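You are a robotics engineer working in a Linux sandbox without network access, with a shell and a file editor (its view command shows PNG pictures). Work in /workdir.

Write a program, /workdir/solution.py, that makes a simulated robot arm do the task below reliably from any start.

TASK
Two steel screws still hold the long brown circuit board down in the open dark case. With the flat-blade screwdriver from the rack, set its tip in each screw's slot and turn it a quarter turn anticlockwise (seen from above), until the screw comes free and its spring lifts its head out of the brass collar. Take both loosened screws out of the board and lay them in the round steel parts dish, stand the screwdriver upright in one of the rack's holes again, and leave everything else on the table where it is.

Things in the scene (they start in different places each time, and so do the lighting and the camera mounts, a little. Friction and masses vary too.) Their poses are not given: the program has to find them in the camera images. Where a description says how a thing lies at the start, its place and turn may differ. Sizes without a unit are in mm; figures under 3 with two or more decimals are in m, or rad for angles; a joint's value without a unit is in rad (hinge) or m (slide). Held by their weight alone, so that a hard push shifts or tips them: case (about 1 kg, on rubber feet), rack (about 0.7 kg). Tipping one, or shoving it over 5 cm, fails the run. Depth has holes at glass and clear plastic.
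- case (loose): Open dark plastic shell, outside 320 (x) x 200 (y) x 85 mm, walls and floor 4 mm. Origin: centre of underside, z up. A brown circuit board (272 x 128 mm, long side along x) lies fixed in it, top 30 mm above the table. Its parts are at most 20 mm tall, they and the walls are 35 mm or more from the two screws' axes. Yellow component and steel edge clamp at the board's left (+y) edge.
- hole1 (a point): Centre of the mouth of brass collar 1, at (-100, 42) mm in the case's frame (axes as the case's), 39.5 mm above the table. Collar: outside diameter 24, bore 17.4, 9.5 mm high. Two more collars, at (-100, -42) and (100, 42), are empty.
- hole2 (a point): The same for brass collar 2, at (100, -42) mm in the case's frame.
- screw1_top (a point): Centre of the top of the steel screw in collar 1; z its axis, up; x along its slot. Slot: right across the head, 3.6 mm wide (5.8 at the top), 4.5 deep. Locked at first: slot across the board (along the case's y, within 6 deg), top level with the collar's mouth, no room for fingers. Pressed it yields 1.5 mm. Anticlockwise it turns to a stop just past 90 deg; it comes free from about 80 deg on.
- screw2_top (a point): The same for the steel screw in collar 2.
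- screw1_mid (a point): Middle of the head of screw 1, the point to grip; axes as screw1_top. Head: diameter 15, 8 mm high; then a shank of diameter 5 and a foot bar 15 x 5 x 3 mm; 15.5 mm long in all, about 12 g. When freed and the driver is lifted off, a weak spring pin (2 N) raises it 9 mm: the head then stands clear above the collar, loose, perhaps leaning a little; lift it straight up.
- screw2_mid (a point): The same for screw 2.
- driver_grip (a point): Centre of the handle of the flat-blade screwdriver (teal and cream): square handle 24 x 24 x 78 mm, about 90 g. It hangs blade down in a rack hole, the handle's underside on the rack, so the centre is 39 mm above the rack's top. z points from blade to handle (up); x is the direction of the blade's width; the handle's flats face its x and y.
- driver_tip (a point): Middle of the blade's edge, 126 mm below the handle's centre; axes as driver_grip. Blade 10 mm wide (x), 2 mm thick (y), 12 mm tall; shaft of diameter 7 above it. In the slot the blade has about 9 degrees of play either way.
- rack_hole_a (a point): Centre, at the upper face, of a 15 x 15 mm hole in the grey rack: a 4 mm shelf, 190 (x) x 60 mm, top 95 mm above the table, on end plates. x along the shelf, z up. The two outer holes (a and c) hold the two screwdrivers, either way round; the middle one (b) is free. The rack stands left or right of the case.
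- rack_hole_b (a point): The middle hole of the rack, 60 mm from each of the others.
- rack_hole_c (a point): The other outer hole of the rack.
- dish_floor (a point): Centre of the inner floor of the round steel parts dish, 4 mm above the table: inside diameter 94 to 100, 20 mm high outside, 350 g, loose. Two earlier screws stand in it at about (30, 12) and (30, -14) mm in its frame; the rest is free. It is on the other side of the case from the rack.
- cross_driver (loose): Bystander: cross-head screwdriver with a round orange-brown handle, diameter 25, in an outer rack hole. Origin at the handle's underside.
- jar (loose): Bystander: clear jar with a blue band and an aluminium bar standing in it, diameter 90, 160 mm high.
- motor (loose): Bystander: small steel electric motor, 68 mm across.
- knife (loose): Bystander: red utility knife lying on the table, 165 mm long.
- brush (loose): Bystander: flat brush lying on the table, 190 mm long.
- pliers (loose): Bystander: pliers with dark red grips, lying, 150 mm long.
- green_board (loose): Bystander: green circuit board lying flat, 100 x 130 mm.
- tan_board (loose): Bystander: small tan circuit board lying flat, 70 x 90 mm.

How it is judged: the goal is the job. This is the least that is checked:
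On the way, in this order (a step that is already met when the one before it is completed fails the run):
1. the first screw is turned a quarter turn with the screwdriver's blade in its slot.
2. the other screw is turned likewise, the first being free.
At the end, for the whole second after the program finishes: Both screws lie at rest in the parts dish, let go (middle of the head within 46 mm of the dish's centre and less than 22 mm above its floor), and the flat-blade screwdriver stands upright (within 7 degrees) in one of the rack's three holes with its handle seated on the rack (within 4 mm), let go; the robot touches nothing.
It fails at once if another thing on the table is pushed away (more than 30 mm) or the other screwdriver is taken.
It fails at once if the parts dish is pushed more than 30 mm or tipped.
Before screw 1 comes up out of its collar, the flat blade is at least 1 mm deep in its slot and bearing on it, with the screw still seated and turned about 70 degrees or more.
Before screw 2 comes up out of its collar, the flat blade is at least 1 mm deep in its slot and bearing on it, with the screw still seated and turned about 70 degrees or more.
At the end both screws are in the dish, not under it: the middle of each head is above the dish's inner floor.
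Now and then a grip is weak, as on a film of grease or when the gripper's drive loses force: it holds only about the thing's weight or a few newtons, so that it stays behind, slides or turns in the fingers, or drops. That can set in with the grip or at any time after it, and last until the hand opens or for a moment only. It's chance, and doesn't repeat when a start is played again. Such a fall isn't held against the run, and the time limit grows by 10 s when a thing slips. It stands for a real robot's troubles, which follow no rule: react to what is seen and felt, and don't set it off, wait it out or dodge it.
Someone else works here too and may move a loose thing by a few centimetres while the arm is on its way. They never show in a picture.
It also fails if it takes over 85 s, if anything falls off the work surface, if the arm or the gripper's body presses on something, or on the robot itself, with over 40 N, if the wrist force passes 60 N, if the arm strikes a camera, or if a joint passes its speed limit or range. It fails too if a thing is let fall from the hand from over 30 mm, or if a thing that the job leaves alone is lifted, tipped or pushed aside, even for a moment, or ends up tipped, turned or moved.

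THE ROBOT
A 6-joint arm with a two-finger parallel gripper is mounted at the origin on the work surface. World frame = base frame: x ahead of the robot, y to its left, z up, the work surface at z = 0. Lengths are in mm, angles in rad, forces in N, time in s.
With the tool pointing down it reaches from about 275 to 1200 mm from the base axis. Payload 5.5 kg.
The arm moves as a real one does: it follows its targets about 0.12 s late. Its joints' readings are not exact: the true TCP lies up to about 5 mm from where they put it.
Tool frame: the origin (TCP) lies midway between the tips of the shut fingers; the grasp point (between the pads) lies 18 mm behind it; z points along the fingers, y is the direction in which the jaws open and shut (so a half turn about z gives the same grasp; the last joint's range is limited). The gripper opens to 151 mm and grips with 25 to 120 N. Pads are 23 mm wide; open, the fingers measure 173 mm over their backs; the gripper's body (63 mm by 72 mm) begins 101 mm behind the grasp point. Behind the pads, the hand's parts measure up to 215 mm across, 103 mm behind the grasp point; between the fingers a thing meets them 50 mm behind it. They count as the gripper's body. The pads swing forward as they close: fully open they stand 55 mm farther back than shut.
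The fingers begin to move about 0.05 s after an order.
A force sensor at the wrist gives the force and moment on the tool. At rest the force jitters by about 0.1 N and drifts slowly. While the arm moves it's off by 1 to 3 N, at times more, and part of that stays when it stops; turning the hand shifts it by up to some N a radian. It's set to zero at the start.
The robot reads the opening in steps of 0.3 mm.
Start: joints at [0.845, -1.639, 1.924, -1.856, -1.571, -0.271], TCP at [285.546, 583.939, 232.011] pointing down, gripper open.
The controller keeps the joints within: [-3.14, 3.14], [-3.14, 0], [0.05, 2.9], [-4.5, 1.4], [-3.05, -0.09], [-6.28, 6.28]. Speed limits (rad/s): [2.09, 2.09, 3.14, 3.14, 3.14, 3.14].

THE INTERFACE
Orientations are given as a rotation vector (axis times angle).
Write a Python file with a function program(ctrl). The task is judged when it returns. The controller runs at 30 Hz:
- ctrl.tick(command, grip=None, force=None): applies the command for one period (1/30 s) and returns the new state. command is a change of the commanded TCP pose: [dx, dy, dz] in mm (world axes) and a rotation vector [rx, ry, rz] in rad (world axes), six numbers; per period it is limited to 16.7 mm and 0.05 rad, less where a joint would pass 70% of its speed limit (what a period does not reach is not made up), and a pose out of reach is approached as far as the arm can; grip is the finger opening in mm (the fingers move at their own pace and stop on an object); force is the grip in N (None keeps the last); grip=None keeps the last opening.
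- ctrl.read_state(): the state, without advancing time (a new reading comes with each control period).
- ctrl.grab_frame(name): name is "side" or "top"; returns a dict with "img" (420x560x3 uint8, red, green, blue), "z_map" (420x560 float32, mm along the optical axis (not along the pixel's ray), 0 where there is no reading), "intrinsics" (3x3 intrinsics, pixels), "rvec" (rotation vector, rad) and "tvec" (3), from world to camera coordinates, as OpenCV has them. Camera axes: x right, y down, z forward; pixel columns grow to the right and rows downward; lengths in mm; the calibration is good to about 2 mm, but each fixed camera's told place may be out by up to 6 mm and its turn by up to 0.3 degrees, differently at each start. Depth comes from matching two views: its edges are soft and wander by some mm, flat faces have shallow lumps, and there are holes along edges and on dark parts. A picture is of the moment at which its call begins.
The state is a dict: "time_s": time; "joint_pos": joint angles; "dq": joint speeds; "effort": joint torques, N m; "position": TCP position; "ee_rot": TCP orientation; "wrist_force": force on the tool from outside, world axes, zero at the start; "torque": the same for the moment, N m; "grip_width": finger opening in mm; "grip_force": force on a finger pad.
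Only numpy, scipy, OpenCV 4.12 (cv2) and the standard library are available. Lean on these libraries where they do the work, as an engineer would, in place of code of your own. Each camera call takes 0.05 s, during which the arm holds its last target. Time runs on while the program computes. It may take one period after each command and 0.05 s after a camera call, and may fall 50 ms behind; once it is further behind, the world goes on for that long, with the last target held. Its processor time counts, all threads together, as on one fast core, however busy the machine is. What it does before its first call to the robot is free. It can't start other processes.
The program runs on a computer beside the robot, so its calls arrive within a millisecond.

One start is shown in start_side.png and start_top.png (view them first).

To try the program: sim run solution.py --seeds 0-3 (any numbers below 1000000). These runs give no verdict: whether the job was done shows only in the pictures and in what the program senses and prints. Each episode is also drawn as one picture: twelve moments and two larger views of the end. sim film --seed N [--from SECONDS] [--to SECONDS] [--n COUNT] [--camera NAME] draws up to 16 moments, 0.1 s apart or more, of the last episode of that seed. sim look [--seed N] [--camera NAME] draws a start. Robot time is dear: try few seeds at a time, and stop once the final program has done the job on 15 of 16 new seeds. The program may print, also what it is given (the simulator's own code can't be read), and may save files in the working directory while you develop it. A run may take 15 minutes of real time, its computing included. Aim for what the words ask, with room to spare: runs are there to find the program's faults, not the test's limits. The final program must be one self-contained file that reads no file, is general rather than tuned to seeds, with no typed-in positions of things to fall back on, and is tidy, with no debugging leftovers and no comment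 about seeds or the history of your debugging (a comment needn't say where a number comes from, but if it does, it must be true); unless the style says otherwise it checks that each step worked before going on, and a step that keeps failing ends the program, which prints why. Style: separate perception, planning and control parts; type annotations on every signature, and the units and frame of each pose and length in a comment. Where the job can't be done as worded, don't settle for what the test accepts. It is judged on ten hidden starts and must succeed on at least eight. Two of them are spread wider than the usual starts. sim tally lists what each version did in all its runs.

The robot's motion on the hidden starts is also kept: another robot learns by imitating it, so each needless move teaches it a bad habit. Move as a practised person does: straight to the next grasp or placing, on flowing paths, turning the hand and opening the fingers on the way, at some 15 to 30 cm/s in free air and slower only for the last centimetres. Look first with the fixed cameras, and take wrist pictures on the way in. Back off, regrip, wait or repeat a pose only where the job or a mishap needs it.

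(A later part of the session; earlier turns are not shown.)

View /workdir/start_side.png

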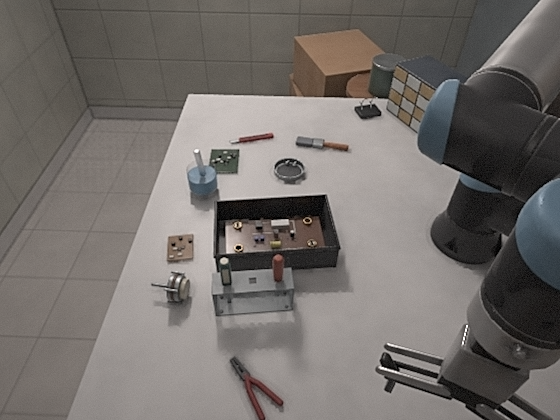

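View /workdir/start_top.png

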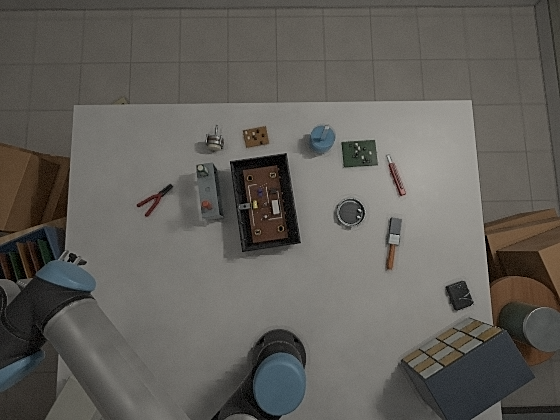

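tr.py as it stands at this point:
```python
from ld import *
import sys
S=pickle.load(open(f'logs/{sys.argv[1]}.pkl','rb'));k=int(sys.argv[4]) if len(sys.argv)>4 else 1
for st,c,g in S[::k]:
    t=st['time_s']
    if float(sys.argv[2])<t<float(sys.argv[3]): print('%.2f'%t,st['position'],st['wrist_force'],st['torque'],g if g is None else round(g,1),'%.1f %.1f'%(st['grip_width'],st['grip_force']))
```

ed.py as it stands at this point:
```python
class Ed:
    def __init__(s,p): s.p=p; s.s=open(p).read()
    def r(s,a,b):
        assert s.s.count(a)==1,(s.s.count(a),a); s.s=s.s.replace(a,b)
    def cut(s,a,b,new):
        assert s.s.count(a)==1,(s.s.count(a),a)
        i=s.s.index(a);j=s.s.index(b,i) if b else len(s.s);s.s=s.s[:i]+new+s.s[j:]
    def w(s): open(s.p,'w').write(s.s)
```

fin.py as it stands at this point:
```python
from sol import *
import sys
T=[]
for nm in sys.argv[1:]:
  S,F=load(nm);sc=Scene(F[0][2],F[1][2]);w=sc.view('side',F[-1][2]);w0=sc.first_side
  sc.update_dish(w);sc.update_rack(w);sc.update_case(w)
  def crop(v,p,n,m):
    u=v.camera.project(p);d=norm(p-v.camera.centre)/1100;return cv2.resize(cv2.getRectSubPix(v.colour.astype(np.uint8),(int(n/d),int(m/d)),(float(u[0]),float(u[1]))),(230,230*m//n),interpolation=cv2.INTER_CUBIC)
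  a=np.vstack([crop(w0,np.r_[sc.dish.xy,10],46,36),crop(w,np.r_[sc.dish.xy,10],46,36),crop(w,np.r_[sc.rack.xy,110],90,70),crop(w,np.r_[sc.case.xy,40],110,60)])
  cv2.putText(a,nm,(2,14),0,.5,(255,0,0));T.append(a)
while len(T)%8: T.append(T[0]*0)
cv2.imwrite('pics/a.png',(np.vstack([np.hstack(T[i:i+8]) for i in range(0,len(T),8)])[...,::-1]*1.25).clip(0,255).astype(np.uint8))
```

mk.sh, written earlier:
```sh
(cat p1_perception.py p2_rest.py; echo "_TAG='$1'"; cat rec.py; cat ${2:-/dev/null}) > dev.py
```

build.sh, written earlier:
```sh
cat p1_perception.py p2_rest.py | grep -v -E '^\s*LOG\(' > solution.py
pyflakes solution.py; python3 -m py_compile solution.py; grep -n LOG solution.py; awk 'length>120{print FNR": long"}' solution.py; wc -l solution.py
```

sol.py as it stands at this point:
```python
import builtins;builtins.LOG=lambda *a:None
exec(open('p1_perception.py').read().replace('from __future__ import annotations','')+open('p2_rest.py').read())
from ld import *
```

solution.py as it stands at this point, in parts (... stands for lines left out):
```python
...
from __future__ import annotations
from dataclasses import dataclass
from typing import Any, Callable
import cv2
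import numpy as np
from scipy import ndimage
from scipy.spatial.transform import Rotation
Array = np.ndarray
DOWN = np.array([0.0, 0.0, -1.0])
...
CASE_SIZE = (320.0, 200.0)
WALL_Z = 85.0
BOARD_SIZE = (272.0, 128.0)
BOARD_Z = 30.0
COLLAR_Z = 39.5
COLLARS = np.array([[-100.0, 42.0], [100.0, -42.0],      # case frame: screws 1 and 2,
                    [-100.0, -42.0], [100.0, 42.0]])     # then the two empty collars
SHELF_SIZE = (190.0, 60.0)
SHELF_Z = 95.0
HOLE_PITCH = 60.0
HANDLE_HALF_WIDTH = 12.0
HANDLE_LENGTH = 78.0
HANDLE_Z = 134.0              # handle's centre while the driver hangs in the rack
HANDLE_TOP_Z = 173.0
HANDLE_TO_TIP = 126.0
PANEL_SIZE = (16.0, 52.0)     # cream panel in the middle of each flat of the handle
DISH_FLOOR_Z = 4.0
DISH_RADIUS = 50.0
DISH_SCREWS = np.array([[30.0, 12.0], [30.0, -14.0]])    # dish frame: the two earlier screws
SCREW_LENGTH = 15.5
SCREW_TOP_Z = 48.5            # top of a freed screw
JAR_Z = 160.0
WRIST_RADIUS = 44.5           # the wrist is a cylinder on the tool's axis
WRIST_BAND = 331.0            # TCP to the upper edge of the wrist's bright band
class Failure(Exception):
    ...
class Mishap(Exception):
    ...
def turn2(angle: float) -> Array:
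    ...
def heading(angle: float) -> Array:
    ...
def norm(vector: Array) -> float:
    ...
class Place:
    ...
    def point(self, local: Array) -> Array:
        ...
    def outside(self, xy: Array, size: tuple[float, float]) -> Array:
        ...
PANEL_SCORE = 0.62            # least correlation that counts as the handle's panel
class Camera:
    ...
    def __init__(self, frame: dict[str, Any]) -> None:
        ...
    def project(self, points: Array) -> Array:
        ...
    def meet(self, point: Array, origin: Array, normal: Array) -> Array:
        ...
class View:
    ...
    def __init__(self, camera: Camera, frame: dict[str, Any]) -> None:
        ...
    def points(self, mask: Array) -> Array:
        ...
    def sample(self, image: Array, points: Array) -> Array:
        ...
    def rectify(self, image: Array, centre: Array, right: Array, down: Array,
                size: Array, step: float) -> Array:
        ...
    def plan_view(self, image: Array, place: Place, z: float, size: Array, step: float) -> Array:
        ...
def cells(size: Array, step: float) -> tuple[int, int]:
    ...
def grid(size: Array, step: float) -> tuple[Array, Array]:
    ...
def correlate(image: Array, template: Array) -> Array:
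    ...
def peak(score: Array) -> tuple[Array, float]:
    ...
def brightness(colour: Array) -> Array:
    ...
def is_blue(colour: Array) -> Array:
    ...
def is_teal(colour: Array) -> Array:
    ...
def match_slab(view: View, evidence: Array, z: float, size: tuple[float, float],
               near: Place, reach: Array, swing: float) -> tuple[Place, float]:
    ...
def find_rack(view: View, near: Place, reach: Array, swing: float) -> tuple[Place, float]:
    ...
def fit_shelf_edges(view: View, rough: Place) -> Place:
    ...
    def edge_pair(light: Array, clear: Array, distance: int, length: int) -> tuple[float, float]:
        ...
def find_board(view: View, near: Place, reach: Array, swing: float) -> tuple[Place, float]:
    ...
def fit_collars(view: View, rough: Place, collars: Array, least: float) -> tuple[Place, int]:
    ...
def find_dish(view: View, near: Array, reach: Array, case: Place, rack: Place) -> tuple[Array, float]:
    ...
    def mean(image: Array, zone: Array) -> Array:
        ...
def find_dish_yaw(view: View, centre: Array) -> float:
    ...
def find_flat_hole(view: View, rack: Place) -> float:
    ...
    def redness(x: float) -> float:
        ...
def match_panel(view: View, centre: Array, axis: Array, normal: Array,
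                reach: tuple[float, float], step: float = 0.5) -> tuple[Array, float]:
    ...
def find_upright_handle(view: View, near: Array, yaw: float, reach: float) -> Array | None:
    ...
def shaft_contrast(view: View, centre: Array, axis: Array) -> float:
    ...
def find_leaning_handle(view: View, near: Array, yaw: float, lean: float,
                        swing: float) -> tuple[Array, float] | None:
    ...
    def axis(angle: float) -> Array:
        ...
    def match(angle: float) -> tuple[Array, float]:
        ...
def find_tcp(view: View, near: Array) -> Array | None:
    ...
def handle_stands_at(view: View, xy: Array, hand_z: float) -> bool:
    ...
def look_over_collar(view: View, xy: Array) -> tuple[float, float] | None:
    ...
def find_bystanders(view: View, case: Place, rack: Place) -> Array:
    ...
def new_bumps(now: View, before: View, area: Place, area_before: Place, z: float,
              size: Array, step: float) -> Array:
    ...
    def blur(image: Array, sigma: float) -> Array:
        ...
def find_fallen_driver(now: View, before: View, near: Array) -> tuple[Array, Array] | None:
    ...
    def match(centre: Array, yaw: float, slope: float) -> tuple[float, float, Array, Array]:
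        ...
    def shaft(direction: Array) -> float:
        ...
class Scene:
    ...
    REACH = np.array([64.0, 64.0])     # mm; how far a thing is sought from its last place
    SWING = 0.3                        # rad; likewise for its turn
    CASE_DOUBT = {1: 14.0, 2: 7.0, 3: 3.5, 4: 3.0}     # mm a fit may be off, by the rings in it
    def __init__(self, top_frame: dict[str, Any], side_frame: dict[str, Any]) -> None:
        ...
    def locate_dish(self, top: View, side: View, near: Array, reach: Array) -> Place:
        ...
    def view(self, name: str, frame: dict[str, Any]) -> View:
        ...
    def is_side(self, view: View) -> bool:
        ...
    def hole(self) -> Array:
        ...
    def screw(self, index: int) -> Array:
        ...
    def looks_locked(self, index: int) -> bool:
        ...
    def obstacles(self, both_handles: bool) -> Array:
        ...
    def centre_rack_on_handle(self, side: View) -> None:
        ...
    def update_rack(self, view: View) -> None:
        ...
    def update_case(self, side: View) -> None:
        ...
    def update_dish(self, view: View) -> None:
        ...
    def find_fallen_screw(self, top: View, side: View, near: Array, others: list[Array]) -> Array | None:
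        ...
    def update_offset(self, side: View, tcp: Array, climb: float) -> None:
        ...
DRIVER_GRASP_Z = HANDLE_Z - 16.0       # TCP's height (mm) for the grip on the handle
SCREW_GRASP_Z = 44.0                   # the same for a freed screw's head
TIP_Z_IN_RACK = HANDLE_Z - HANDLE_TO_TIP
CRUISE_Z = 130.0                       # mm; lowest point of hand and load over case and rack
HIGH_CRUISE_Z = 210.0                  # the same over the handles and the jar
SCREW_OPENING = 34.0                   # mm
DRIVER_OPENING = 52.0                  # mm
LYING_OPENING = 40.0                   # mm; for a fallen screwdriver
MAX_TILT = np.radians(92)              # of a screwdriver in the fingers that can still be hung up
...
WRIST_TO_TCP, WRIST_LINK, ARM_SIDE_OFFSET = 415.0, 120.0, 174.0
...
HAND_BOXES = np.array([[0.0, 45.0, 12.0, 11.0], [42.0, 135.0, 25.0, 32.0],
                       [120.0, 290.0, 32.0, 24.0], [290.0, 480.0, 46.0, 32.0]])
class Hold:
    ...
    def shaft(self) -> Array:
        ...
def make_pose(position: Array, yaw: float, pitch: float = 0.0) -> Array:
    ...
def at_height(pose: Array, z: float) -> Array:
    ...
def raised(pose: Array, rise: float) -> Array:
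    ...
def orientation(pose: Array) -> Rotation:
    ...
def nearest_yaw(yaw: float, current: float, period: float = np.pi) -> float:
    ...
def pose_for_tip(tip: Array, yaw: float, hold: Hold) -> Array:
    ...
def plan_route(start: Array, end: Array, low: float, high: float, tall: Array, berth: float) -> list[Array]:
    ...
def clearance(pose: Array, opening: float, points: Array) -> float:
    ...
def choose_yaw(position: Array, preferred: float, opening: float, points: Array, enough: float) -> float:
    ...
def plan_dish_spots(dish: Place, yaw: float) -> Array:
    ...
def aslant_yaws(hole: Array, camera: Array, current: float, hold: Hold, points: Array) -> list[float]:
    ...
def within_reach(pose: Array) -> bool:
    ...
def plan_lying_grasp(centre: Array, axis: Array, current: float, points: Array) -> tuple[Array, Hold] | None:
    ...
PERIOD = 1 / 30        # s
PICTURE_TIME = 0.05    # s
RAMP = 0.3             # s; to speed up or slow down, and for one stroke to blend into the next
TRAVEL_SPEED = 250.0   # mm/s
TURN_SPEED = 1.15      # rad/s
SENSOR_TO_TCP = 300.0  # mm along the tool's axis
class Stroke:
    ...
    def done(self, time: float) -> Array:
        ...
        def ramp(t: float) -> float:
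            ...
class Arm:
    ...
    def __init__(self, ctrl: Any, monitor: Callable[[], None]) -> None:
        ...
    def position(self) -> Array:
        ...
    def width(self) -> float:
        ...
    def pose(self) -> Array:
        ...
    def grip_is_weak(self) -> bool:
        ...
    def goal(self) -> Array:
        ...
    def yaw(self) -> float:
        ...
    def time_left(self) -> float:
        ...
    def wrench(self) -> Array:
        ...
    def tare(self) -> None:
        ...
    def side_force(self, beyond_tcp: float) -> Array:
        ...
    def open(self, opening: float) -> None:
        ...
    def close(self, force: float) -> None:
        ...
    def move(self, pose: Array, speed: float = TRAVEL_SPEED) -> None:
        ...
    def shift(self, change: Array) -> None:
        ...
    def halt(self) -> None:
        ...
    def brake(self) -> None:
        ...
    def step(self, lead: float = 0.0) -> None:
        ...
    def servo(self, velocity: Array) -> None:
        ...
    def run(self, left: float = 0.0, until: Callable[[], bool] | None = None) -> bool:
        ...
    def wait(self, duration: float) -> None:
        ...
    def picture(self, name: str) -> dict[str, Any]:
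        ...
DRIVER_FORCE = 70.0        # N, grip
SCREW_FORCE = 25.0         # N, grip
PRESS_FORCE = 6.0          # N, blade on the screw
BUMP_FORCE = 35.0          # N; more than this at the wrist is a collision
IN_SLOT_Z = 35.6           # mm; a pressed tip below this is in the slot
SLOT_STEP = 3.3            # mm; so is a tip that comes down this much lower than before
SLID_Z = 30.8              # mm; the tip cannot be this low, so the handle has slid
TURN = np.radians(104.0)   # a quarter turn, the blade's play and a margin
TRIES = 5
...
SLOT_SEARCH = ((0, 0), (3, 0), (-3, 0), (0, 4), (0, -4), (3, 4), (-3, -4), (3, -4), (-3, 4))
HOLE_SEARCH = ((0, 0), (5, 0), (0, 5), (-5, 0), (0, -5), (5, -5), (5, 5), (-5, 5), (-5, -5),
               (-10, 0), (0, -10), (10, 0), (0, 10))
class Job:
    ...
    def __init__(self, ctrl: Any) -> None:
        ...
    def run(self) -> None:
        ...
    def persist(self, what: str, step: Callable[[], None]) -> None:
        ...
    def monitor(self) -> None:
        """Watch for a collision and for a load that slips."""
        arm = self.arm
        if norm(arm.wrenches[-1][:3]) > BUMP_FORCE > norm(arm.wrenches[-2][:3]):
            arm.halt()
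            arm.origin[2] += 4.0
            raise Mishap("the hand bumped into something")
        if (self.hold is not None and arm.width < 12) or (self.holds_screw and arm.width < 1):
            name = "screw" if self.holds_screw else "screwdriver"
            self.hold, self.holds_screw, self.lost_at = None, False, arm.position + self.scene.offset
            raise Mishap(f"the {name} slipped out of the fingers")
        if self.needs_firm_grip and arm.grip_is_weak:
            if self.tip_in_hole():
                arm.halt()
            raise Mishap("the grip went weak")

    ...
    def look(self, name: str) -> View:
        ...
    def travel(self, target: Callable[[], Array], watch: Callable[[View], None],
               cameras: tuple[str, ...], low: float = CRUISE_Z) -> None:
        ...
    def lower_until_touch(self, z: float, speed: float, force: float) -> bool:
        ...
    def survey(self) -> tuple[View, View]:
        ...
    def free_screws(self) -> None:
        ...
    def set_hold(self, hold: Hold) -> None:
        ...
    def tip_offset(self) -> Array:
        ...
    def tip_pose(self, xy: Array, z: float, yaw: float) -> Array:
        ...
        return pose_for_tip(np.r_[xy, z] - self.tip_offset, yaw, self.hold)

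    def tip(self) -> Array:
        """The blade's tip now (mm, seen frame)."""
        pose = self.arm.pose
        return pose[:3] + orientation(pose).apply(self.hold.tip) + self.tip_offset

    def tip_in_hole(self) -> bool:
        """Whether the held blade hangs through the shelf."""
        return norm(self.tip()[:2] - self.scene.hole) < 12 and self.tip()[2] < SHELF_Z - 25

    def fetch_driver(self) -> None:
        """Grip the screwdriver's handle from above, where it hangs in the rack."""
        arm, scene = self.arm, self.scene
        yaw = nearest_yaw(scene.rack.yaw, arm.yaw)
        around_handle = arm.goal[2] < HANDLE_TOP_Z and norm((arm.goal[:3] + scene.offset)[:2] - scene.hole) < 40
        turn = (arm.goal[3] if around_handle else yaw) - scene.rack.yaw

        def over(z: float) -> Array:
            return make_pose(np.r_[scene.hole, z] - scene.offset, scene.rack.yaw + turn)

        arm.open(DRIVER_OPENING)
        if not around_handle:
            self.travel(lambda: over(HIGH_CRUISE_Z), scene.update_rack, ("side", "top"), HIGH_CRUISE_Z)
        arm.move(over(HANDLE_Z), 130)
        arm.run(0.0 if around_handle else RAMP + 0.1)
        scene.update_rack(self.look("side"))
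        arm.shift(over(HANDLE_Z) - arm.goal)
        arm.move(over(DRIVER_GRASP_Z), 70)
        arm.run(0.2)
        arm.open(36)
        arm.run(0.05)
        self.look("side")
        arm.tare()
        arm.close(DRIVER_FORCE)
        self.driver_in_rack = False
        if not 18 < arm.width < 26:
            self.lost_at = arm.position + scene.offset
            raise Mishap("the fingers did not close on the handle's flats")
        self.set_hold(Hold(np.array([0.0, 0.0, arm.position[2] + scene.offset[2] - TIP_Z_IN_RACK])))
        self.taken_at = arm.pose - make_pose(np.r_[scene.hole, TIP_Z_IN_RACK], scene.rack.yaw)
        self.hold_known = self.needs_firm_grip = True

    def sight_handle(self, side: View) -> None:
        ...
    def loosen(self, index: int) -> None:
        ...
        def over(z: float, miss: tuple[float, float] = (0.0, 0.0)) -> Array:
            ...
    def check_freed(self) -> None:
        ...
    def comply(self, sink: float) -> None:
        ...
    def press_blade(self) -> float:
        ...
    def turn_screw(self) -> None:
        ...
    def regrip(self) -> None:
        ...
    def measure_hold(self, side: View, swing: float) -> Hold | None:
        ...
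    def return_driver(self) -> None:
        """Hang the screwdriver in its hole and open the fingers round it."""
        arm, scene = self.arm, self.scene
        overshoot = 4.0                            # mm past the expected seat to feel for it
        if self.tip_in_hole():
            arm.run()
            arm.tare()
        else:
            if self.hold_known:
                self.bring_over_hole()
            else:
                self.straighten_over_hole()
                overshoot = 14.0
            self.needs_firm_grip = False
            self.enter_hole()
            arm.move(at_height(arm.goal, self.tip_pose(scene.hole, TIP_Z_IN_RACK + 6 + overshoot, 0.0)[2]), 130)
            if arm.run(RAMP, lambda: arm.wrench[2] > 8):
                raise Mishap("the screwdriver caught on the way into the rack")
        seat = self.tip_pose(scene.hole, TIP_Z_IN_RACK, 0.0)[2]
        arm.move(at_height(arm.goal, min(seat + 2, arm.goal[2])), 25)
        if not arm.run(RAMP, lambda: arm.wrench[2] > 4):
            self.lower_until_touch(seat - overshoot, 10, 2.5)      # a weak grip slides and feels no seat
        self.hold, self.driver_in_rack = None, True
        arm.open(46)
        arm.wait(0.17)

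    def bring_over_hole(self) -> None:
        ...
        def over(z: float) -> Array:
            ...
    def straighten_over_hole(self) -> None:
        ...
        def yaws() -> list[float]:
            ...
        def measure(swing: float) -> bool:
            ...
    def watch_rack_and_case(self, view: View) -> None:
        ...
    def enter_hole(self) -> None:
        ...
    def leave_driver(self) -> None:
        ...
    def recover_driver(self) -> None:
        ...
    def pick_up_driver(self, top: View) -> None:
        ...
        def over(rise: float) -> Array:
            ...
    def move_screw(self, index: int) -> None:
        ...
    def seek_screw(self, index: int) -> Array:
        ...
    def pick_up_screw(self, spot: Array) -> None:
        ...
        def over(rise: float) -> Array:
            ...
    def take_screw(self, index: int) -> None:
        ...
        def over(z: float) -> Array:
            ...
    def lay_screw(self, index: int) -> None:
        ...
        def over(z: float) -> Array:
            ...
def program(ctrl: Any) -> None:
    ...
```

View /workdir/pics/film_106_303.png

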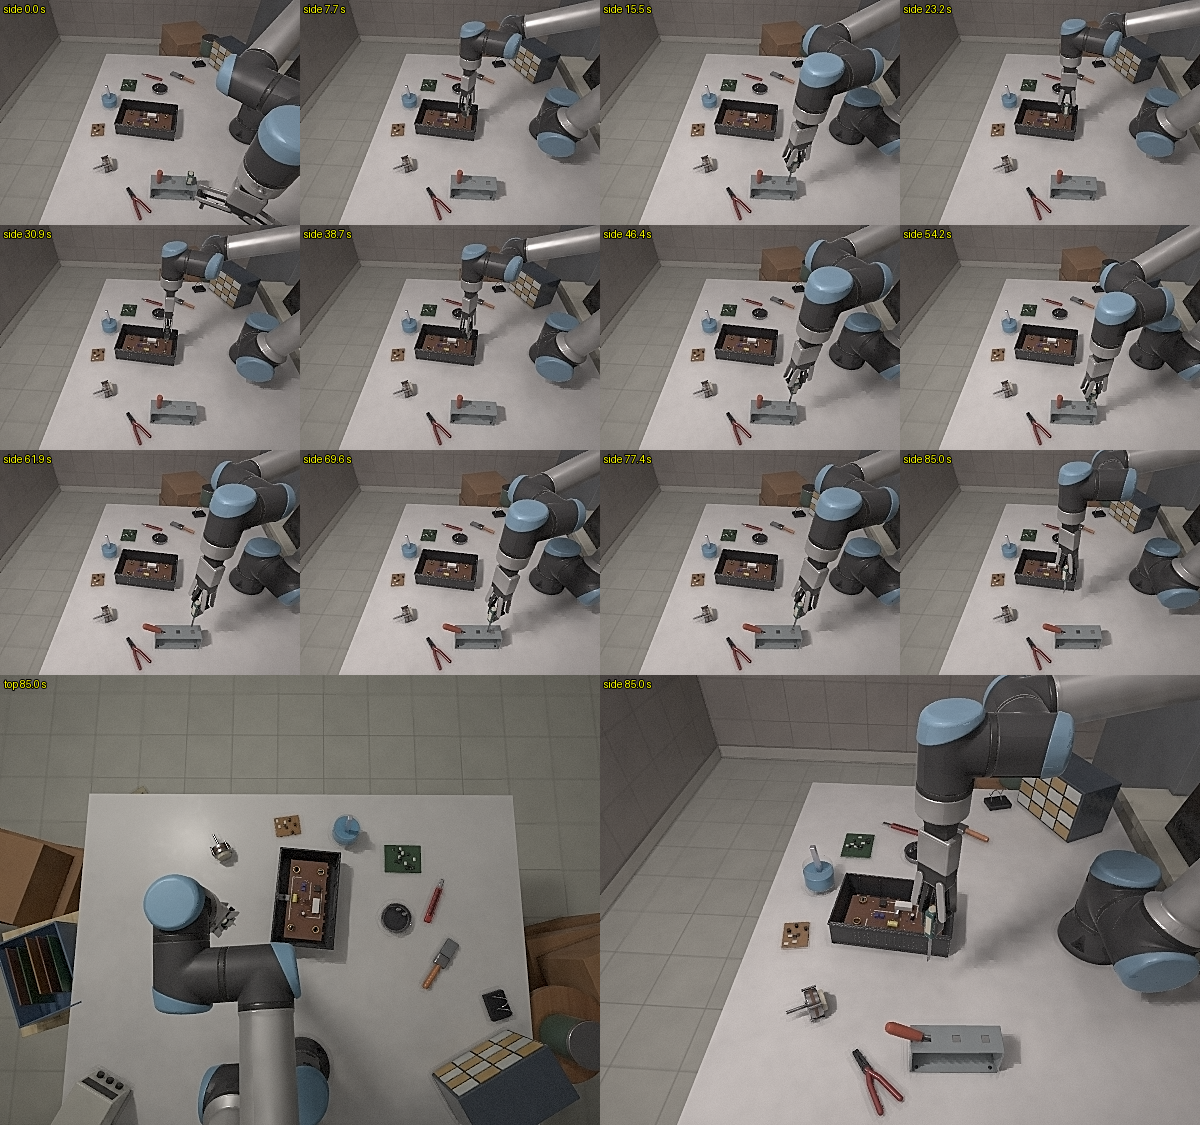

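```bash
cd /workdir && python3 tr.py g_35378 2.6 3.6 2 | cut -c1-130; echo; python3 tr.py i_54723 2.7 4.2 2 | cut -c1-130; echo; python3 tr.py h_64797 8.3 9.6 3 | cut -c1-130; python3 - <<'EOF'
import pickle,glob,numpy as np
for p in sorted(glob.glob('/workdir/logs/[abghi]_*.pkl')):
    S=pickle.load(open(p,'rb'));f=np.array([s[0]['grip_force'] for s in S]);w=np.array([s[0]['grip_width'] for s in S]);g=np.array([s[2] if s[2] is not None else 99 for s in S],float)
    m=(g==0)&(w>22.5)&(w<25)&(f<20)&(np.roll(g,6)==0)
    if m.sum(): print(p[-12:],m.sum(),np.median(f[m]).round(1),f[m].min().round(1))
EOF
```

```text
2.65 [370.69 395.09 118.76] [-1.42  0.24  7.13] [-0.18  0.29  0.02] 0.0 23.2 66.5
2.72 [370.65 395.07 118.71] [0.39 1.15 4.23] [ 0.12 -0.28  0.03] 0.0 21.9 75.6
2.78 [370.33 394.91 118.85] [-0.85  0.73 -1.89] [-0.05 -0.02  0.03] 0.0 23.6 15.4
2.85 [370.23 394.86 120.14] [-0.13  0.79  1.78] [-0.11  0.    0.02] 0.0 23.9 3.1
2.92 [370.46 394.94 119.69] [0.11 1.11 0.12] [-0.04 -0.01  0.01] 0.0 23.9 2.7
2.98 [370.36 394.94 118.97] [0.2  1.09 0.23] [0.07 0.01 0.01] 0.0 23.9 2.6
3.05 [370.38 394.94 118.55] [0.11 0.89 0.18] [0.05 0.02 0.01] 0.0 23.9 2.6
3.12 [370.35 394.95 118.02] [0.15 0.91 0.53] [0.05 0.   0.  ] 0.0 23.9 2.6
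3.18 [370.37 394.93 117.44] [-0.12  0.81  0.63] [0.05 0.   0.01] 0.0 23.9 2.6
3.25 [370.4  394.91 116.79] [-0.2   1.17  0.31] [ 0.05 -0.01  0.02] 0.0 23.9 2.6
3.32 [370.35 394.93 116.13] [-0.15  0.97  0.49] [ 0.07 -0.01  0.02] 0.0 23.9 2.6
3.38 [370.36 394.93 115.57] [-0.19  1.22  0.13] [ 0.07 -0.02  0.02] 0.0 23.9 2.6
3.45 [370.36 394.95 115.16] [-0.31  0.9   0.41] [ 0.09 -0.02  0.02] 0.0 23.9 2.6
3.52 [370.34 394.92 114.89] [-0.52  1.11  0.34] [ 0.07 -0.02  0.03] 0.0 23.9 2.6
3.58 [370.33 394.93 114.81] [-0.42  0.93  0.02] [-0.04 -0.02  0.03] 46 25.2 0.0

2.75 [393.7  364.1  115.26] [-1.95  0.59  5.64] [-0.02  0.13 -0.05] 0.0 22.2 68.5
2.82 [393.67 364.08 115.32] [-0.72  1.    1.86] [ 0.12 -0.21 -0.04] 0.0 22.2 68.4
2.88 [393.13 363.83 116.  ] [-1.46  0.79 -2.62] [ 0.03  0.07 -0.05] 0.0 22.2 68.7
2.95 [392.83 363.68 119.76] [-0.81  0.86 -2.7 ] [ 0.03  0.05 -0.04] 0.0 22.2 68.7
3.02 [392.71 363.64 127.7 ] [-1.63  0.67 -2.92] [ 0.03  0.06 -0.04] 0.0 22.2 68.7
3.08 [392.83 363.7  139.49] [-1.82  1.08 -1.5 ] [ 0.02  0.06 -0.05] 0.0 22.2 68.7
3.15 [393.09 363.84 153.4 ] [-1.41  0.3  -0.74] [ 0.01  0.05 -0.04] 0.0 22.2 68.7
3.22 [393.26 363.89 167.94] [-2.92  0.61 -0.25] [ 0.03  0.05 -0.05] 0.0 22.2 68.7
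3.28 [393.29 363.93 182.58] [-2.05  0.45 -1.33] [ 0.01  0.07 -0.04] 0.0 22.2 68.7
3.35 [393.35 363.91 197.29] [-1.95  0.65 -0.55] [ 0.03  0.07 -0.05] 0.0 22.2 68.7
3.42 [393.46 363.62 211.65] [-2.02  0.71  0.39] [ 0.13  0.1  -0.05] 0.0 22.2 68.7
3.48 [393.84 361.86 224.29] [-1.79  1.16  0.83] [ 0.25  0.09 -0.03] 0.0 22.2 68.7
3.55 [394.66 357.17 233.37] [-1.5   2.05  0.91] [ 0.31  0.11 -0.04] 0.0 22.2 68.7
3.62 [395.88 349.04 238.27] [-1.61  1.37  0.56] [ 0.24  0.1  -0.05] 0.0 22.2 68.7
3.68 [397.34 338.39 239.97] [-3.01  0.36 -0.58] [ 0.11  0.09 -0.06] 0.0 22.2 68.7
3.75 [398.93 326.65 240.32] [-1.84  1.17 -0.91] [ 0.05  0.08 -0.05] 0.0 22.2 68.7
3.82 [400.61 314.65 240.35] [-1.75  0.25 -1.13] [ 0.04  0.09 -0.06] 0.0 22.2 68.7
3.88 [402.38 302.57 240.37] [-1.81  1.12  0.24] [ 0.05  0.07 -0.06] 0.0 22.2 68.7
4.00 [405.36 282.27 240.36] [-1.98 -1.74 -1.44] [-0.42 -0.01 -0.07] 0.0 22.2 68.7
4.07 [406.68 273.26 240.38] [-2.72  3.28 -2.03] [ 0.42  0.14 -0.06] 0.0 22.2 68.7
4.13 [408.61 260.53 240.38] [-2.54  2.46 -1.06] [ 0.2   0.11 -0.06] 0.0 22.2 68.7

8.42 [508.59 184.93 220.26] [-0.8   0.25  2.42] [ 0.23  0.05 -0.01] 0.0 21.9 69.8
8.52 [508.91 186.52 201.37] [-0.11 -0.74 -2.89] [ 0.07  0.04 -0.01] 0.0 23.6 13.9
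8.62 [509.43 185.67 186.57] [-0.69 -0.69 -3.36] [-0.01  0.01 -0.01] 0.0 21.6 74.5
8.72 [510.25 184.62 181.71] [-0.39 -1.17 -3.63] [-0.05 -0.03 -0.  ] 0.0 21.6 74.5
8.82 [510.56 184.25 188.75] [-0.44 -0.9  -3.63] [-0.03 -0.01 -0.  ] 0.0 21.6 74.5
8.92 [510.97 184.22 206.38] [ 0.   -0.8  -2.57] [-0.02 -0.   -0.01] 0.0 21.6 74.5
9.02 [511.33 184.21 227.92] [-0.55 -1.79 -1.23] [-0.01 -0.   -0.01] 0.0 21.6 74.5
9.12 [511.48 183.94 249.81] [-1.19 -0.33 -1.36] [ 0.1   0.01 -0.  ] 0.0 21.6 74.5
9.22 [511.73 179.53 268.88] [-0.64  1.22  0.32] [ 0.34  0.02 -0.  ] 0.0 21.6 74.5
9.32 [512.04 165.67 281.19] [-0.74  1.32 -1.21] [ 0.29  0.02 -0.  ] 0.0 21.6 74.5
9.42 [512.29 143.96 287.57] [ 0.64  0.4  -1.8 ] [ 0.06  0.01 -0.  ] 0.0 21.6 74.5
9.52 [512.58 119.78 292.27] [ 0.05 -0.31 -1.36] [-0.01  0.01 -0.  ] 0.0 21.6 74.5
/b_27185.pkl 3 8.0 7.2
/b_42195.pkl 80 1.8 1.1
/b_64705.pkl 86 2.9 1.5
/g_23101.pkl 1 0.0 0.0
/g_35378.pkl 23 2.6 2.6
/h_64797.pkl 2 11.2 8.5
```

```bash
cd /workdir && cat > fix14.py <<'EOF'
from ed import Ed
e=Ed('p2_rest.py')
e.r('''            if self.tip_in_hole():
                arm.halt()
''','''            if self.tip_over_hole():               # the blade may sink back in: no move sideways
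                arm.halt()
                arm.origin[:2] = self.scene.hole + self.taken_at[:2]
''')
e.cut('''    def tip_in_hole(self)''','''    def fetch_driver''','''    def tip_over_hole(self) -> bool:
        """Whether the held blade is in or above its hole in the rack."""
        return norm(self.tip()[:2] - self.scene.hole) < 12

''')
e.r("        if self.tip_in_hole():\n            arm.run()","        if self.tip_over_hole() and self.tip()[2] < SHELF_Z - 25:\n            arm.run()")
e.w()
EOF
python3 fix14.py; sh build.sh; cat > f4.py <<'EOF'
_J=[None];_init=Job.__init__
def _i(self,c): _J[0]=self;_init(self,c)
Job.__init__=_i
_st={'t':None}
_CFG={48351:(72,3),50281:(88,3),41388:(102,4),55220:(80,4)}
def _FAULT(s,g,f):
    j=_J[0];z,n=_CFG[int(abs(s.F[0][2]['tvec'][1])*1000)%100000]
    if _st['t'] is None and hasattr(j,'lost_at') and j.hold is not None and j.tip()[2]>z: _st['t']=len(s.S);LOG('INJECT',j.tip())
    if _st['t'] is not None and not _st.get('end'):
        if g>25: _st['end']=1;return g,f
        return (24.6 if len(s.S)<_st['t']+n else 23.85),f
    return g,f
EOF
sh mk.sh n f4.py; sim run dev.py --seeds 0,1,2,303 | cut -c1-150 | grep -v -E "SCREW|LAID"
```

```text
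1665 solution.py
seed 0: ran (44.42 s, 0.08 s of it while the program computed)
  peaks (forces smoothed over 0.04 s; joint_speed as a share of its limit): {'wrist_N': 10.45, 'joint_speed': 0.51}
  printed:
    3.5 s: the grip went weak
    30.1 s: the grip went weak
    Done: both screws are in the dish and the screwdriver stands in the rack
    LOG logs/n_48351 t=43.0
    2.85 GRIP 21.91 [ 0.59 -0.08  5.25  0.04 -0.13  0.  ] [-0.46 -0.13  0.07  0.    0.  ]
    3.42 INJECT [399.26 327.85  75.43]
    4.65 HOLD (array([ -0.68,   0.  , 135.64]), np.float64(-0.1086174621401966))
    5.23 HOLD (array([ -0.13,   0.  , 137.66]), np.float64(0.2831689691059326))
    7.08 ENTERED (0, 0) [ 0.09  0.14 -0.58  0.02 -0.01 -0.  ]
    8.95 RACKED 4.87 [-1.58 -0.38  6.17 -0.15  0.46 -0.  ]
    10.48 GRIP 21.91 [ 0.17  0.18  5.27  0.05  0.04 -0.  ] [ 0.06 -0.46 -0.04  0.    0.  ]
    15.02 SEATED [ 0.07 -0.01 33.38] [-1.02 -0.73]
    20.35 SEATED [ 0.06  0.   33.92] [-0.36 -0.8 ]
    25.25 ENTERED (0, 0) [ 1.   -0.85  0.12 -0.04 -0.03  0.  ]
    26.58 RACKED 8.00 [-1.13 -0.89  9.13 -0.25  0.54 -0.01]
seed 1: ran (47.13 s, 0.13 s of it while the program computed)
  peaks (forces smoothed over 0.04 s; joint_speed as a share of its limit): {'wrist_N': 9.71, 'joint_speed': 0.63}
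  printed:
    6.1 s: the grip went weak
    Done: both screws are in the dish and the screwdriver stands in the rack
    LOG logs/n_50281 t=45.6
    5.37 GRIP 21.91 [ 0.49  0.61  6.02 -0.   -0.09  0.01] [-1.65 -0.61 -0.09  0.    0.  ]
    6.00 INJECT [ 355.8  -334.55   90.04]
    7.20 HOLD (array([  1.34,  -0.  , 116.46]), np.float64(-1.4323944878270223))
    7.98 HOLD (array([  1.64,   0.  , 116.57]), np.float64(-0.28647889756537687))
    9.87 ENTERED (0, 0) [-0.18 -0.28 -0.09  0.01 -0.03  0.  ]
    11.53 RACKED 6.85 [-0.93  0.43  7.08  0.45  0.31 -0.  ]
    13.10 GRIP 21.91 [-0.04 -0.52  4.87 -0.06  0.03  0.  ] [-0.01  0.56  0.11  0.    0.  ]
    17.33 SEATED [-0.02  0.04 33.41] [-1.06  0.29]
    22.60 SEATED [ 0.03  0.01 34.24] [-0.29  0.58]
    27.83 ENTERED (0, 0) [ 0.35  0.3   0.41  0.04 -0.04 -0.  ]
    29.17 RACKED 7.94 [-0.08  1.82  9.06  0.56  0.23  0.  ]
seed 2: ran (43.78 s, 0.12 s of it while the program computed)
  peaks (forces smoothed over 0.04 s; joint_speed as a share of its limit): {'wrist_N': 20.39, 'joint_speed': 0.41}
  printed:
    3.8 s: the grip went weak
    Done: both screws are in the dish and the screwdriver stands in the rack
    LOG logs/n_41388 t=42.3
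    3.03 GRIP 22.24 [ 0.47 -0.09  5.17  0.05 -0.08  0.01] [-0.03 -0.32  0.17 -0.    0.  ]
    3.73 INJECT [571.89 404.19 104.17]
    4.85 HOLD (array([ -4.82,  -0.  , 141.91]), np.float64(-2.33264628908993))
    5.40 HOLD None
    7.28 ENTERED (0, 0) [-0.48  0.16  0.21 -0.    0.   -0.  ]
    9.18 RACKED 4.50 [ 0.17 -0.59  5.01 -0.35  0.05 -0.01]
    10.75 GRIP 21.91 [ 0.43  0.4   4.23 -0.01 -0.07  0.  ] [ 0.58 -0.63  0.08  0.    0.  ]
    14.65 SEATED [ 0.12  0.   32.9 ] [-1.02  0.16]
    19.98 SEATED [ 0.09 -0.02 33.55] [-0.63  1.57]
    25.38 ENTERED (0, 0) [-0.17 -0.69  0.05 -0.04 -0.02 -0.  ]
    26.72 RACKED 7.96 [-1.49 -1.62  7.96 -0.29  0.52  0.01]
seed 303: ran (44.38 s, 0.08 s of it while the program computed)
  peaks (forces smoothed over 0.04 s; joint_speed as a share of its limit): {'wrist_N': 9.99, 'joint_speed': 0.43}
  printed:
    3.4 s: the grip went weak
    Done: both screws are in the dish and the screwdriver stands in the rack
    LOG logs/n_55220 t=43.0
    2.65 GRIP 22.58 [-0.31 -0.32  6.86 -0.07  0.14  0.01] [-0.2  -0.31  0.01 -0.    0.  ]
    3.25 INJECT [357.22 381.67  82.67]
    4.30 HOLD (array([ -1.1,  -0. , 110.6]), np.float64(0.05727869515123006))
    5.15 HOLD (array([ -2.71,  -0.  , 110.11]), np.float64(-0.3837063335913821))
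    7.03 ENTERED (0, 0) [ 0.13 -0.79 -0.13 -0.02  0.01  0.02]
    8.57 RACKED 8.13 [-0.48 -0.03  3.99  0.17  0.06  0.  ]
    10.17 GRIP 22.58 [-0.35 -0.07  6.41 -0.06  0.09  0.  ] [0.15 0.56 0.14 0.   0.  ]
    14.50 SEATED [ 0.19 -0.06 33.42] [-0.5  -1.08]
    19.77 SEATED [-0.03 -0.04 34.22] [-3.11  1.16]
    25.37 ENTERED (0, 0) [ 0.4  -0.66  0.57 -0.04 -0.03 -0.  ]
    26.70 RACKED 8.02 [-1.27 -1.68  9.95 -0.34  0.57  0.01]
seed 0 drawn, picture: /workdir/pics/film_117_0.png
seed 1 drawn, picture: /workdir/pics/film_117_1.png
seed 2 drawn, picture: /workdir/pics/film_117_2.png
seed 303 drawn, picture: /workdir/pics/film_117_303.png
4 run
```

```bash
cd /workdir && python3 fin.py n_48351 n_50281 n_41388 n_55220; sim tally | tail -12; sim run solution.py --seeds 500-505
```

View /workdir/pics/a.png

```text
version 10, dev.py: 6 runs, on seeds 11,15-19; peak wrist force 25 N, highest fall 0 mm, largest shift of a thing to be left alone 2 mm
version 11, dev.py: 6 runs, on seeds 16,19-23; peak wrist force 10 N, highest fall 0 mm, largest shift of a thing to be left alone 6 mm
version 12, dev.py: 4 runs, on seeds 0-3; peak wrist force 21 N, highest fall 0 mm, largest shift of a thing to be left alone 0 mm
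version 13, dev.py: 3 runs, on seeds 1-2,4; peak wrist force 14 N, highest fall 88 mm, largest shift of a thing to be left alone 0 mm
version 14, dev.py: 2 runs, on seeds 1-2; peak wrist force 12 N, highest fall 101 mm, largest shift of a thing to be left alone 0 mm
version 15, solution.py: 16 runs, on seeds 100-115; peak wrist force 15 N, highest fall 0 mm, largest shift of a thing to be left alone 0 mm
version 16, grab.py: 25 runs, on seeds 106,200-223; peak wrist force 0 N, highest fall 0 mm, largest shift of a thing to be left alone 0 mm
version 17, solution.py: 6 runs, on seeds 106,300-304; peak wrist force 16 N, highest fall 5 mm, largest shift of a thing to be left alone 74 mm
version 18, dev.py: 1 runs, on seeds 303; peak wrist force 16 N, highest fall 5 mm, largest shift of a thing to be left alone 75 mm
version 19, solution.py: 6 runs, on seeds 303,400-404; peak wrist force 10 N, highest fall 0 mm, largest shift of a thing to be left alone 0 mm
version 20, dev.py: 4 runs, on seeds 0-2,303; peak wrist force 20 N, highest fall 0 mm, largest shift of a thing to be left alone 0 mm
The program as it stands hasn't run.
seed 500: ran (39.68 s, 0.07 s of it while the program computed)
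  peaks (forces smoothed over 0.04 s; joint_speed as a share of its limit): {'wrist_N': 9.45, 'joint_speed': 0.51}
  printed:
    Done: both screws are in the dish and the screwdriver stands in the rack
seed 501: ran (41.3 s, 0.17 s of it while the program computed)
  peaks (forces smoothed over 0.04 s; joint_speed as a share of its limit): {'wrist_N': 10.28, 'joint_speed': 0.58}
  printed:
    Done: both screws are in the dish and the screwdriver stands in the rack
seed 502: ran (42.08 s, 0.08 s of it while the program computed)
  peaks (forces smoothed over 0.04 s; joint_speed as a share of its limit): {'wrist_N': 9.18, 'joint_speed': 0.64}
  printed:
    5.4 s: the grip went weak
    26.7 s: the grip went weak
    Done: both screws are in the dish and the screwdriver stands in the rack
seed 503: ran (40.32 s, 0.05 s of it while the program computed)
  peaks (forces smoothed over 0.04 s; joint_speed as a share of its limit): {'wrist_N': 9.29, 'joint_speed': 0.51}
  printed:
    Done: both screws are in the dish and the screwdriver stands in the rack
seed 504: ran (38.02 s, 0.08 s of it while the program computed)
  peaks (forces smoothed over 0.04 s; joint_speed as a share of its limit): {'wrist_N': 9.42, 'joint_speed': 0.58}
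  printed:
    Done: both screws are in the dish and the screwdriver stands in the rack
seed 505: ran (38.52 s, 0.08 s of it while the program computed)
  peaks (forces smoothed over 0.04 s; joint_speed as a share of its limit): {'wrist_N': 10.61, 'joint_speed': 0.58}
  printed:
    24.4 s: the grip went weak
    Done: both screws are in the dish and the screwdriver stands in the rack
seed 500 drawn, picture: /workdir/pics/film_123_500.png
seed 501 drawn, picture: /workdir/pics/film_123_501.png
seed 502 drawn, picture: /workdir/pics/film_123_502.png
seed 503 drawn, picture: /workdir/pics/film_123_503.png
seed 504 drawn, picture: /workdir/pics/film_123_504.png
seed 505 drawn, picture: /workdir/pics/film_123_505.png
6 run
```

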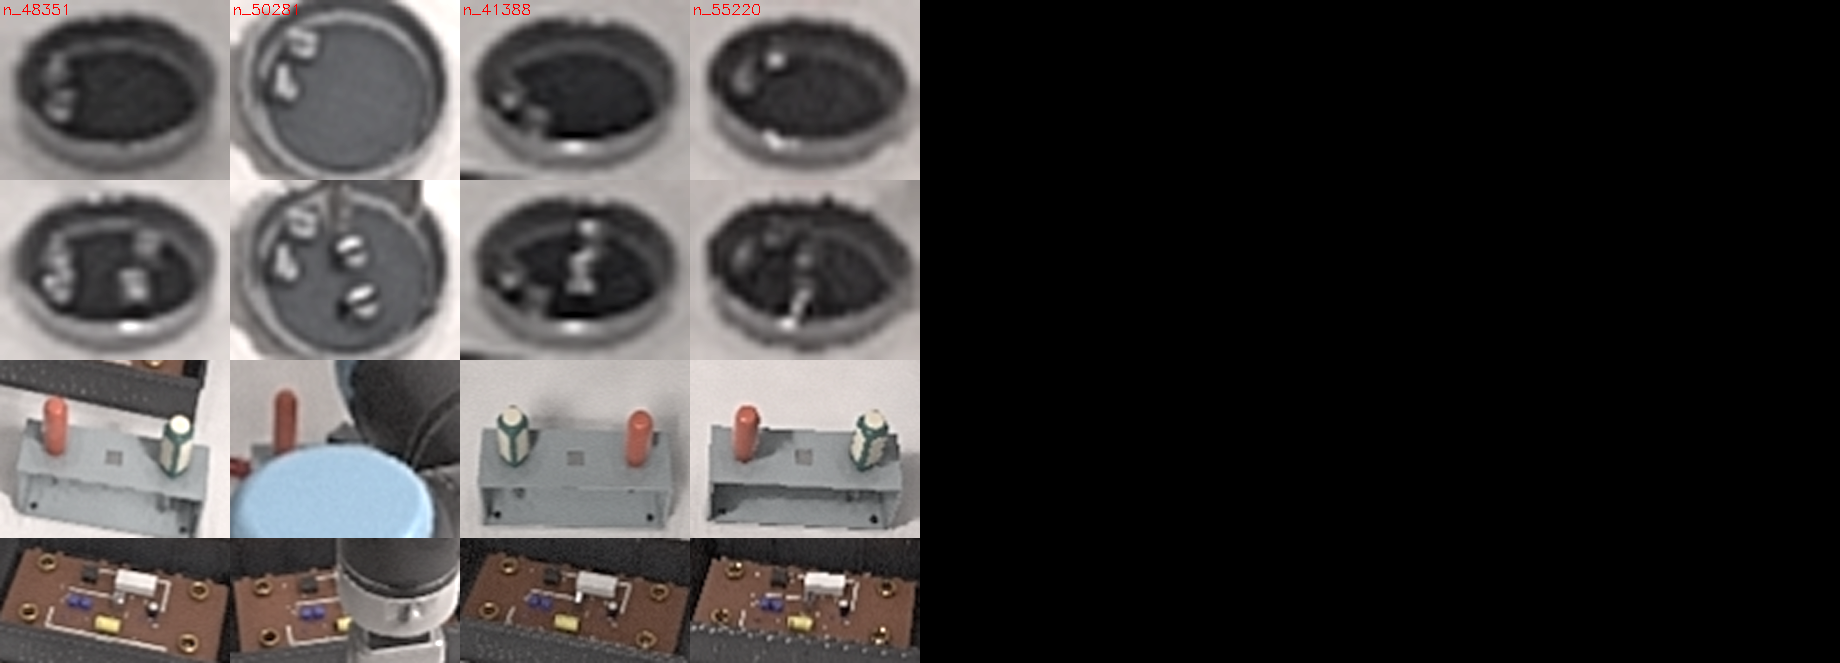

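```bash
cd /workdir && cat > v15.py <<'EOF'
from sol import *
S,F=load('m_55220');sc=Scene(F[0][2],F[1][2]);T=[]
for n,st,f in F:
    if n=='side' and (40<st['time_s']<54 or st['time_s']>70 or 12<st['time_s']<21):
        v=sc.view(n,f);u=v.camera.project(np.r_[sc.rack.xy,130]);im=cv2.resize(cv2.getRectSubPix(v.colour.astype(np.uint8),(150,150),(float(u[0]),float(u[1]))),(225,225),interpolation=cv2.INTER_CUBIC)
        cv2.putText(im,'%.1f'%st['time_s'],(2,14),0,.5,(0,255,0));T.append(im)
while len(T)%8:T.append(T[0]*0)
cv2.imwrite('pics/a.png',np.vstack([np.hstack(T[i:i+8]) for i in range(0,len(T),8)])[...,::-1])
EOF
python3 v15.py; grep -E "[A-Z]{4}" logs/m_55220.txt | awk '$1>58'; sim tally | head -10 | tail -2
```

View /workdir/pics/a.png

```text
58.83 PECK (0, 0) 1.57 46.33
60.03 PECK (3, 0) 1.57 46.35
61.40 PECK (-3, 0) 1.57 45.72
63.87 PECK (0, 4) 0.00 46.13
65.37 PECK (0, -4) 0.00 44.61
67.10 SEATED [ 3.58  3.75 40.61] [ 0.05 -0.76]
74.30 HOLD (array([ -3.81,   0.  , 111.4 ]), np.float64(-1.4323944878270172))
75.15 HOLD (array([ -3.94,  -0.  , 110.38]), np.float64(-1.3901315440083513))
76.43 MISSED (0, 0) 94.19 [-0.85 -0.29  4.21 -0.15  0.22 -0.  ]
77.30 MISSED (5, 0) 94.54 [-0.89 -1.13  8.75 -0.34  0.44 -0.02]
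78.70 MISSED (0, 5) 82.43 [-0.72 -0.08  5.74 -0.24  0.38 -0.01]
80.23 ENTERED (-5, 0) [-0.23 -0.24 -0.15  0.02  0.04  0.01]
81.77 RACKED 8.24 [-1.45 -1.15  8.28 -0.44  0.48  0.  ]
83.37 GRIP 22.58 [-0.27 -1.19  6.33 -0.39  0.13  0.  ] [ 0.06 -0.79  0.04  0.    0.  ]
version 17, solution.py: 6 runs, on seeds 106,300-304; peak wrist force 16 N, highest fall 5 mm, largest shift of a thing to be left alone 74 mm
version 18, dev.py: 1 runs, on seeds 303; peak wrist force 16 N, highest fall 5 mm, largest shift of a thing to be left alone 75 mm
```

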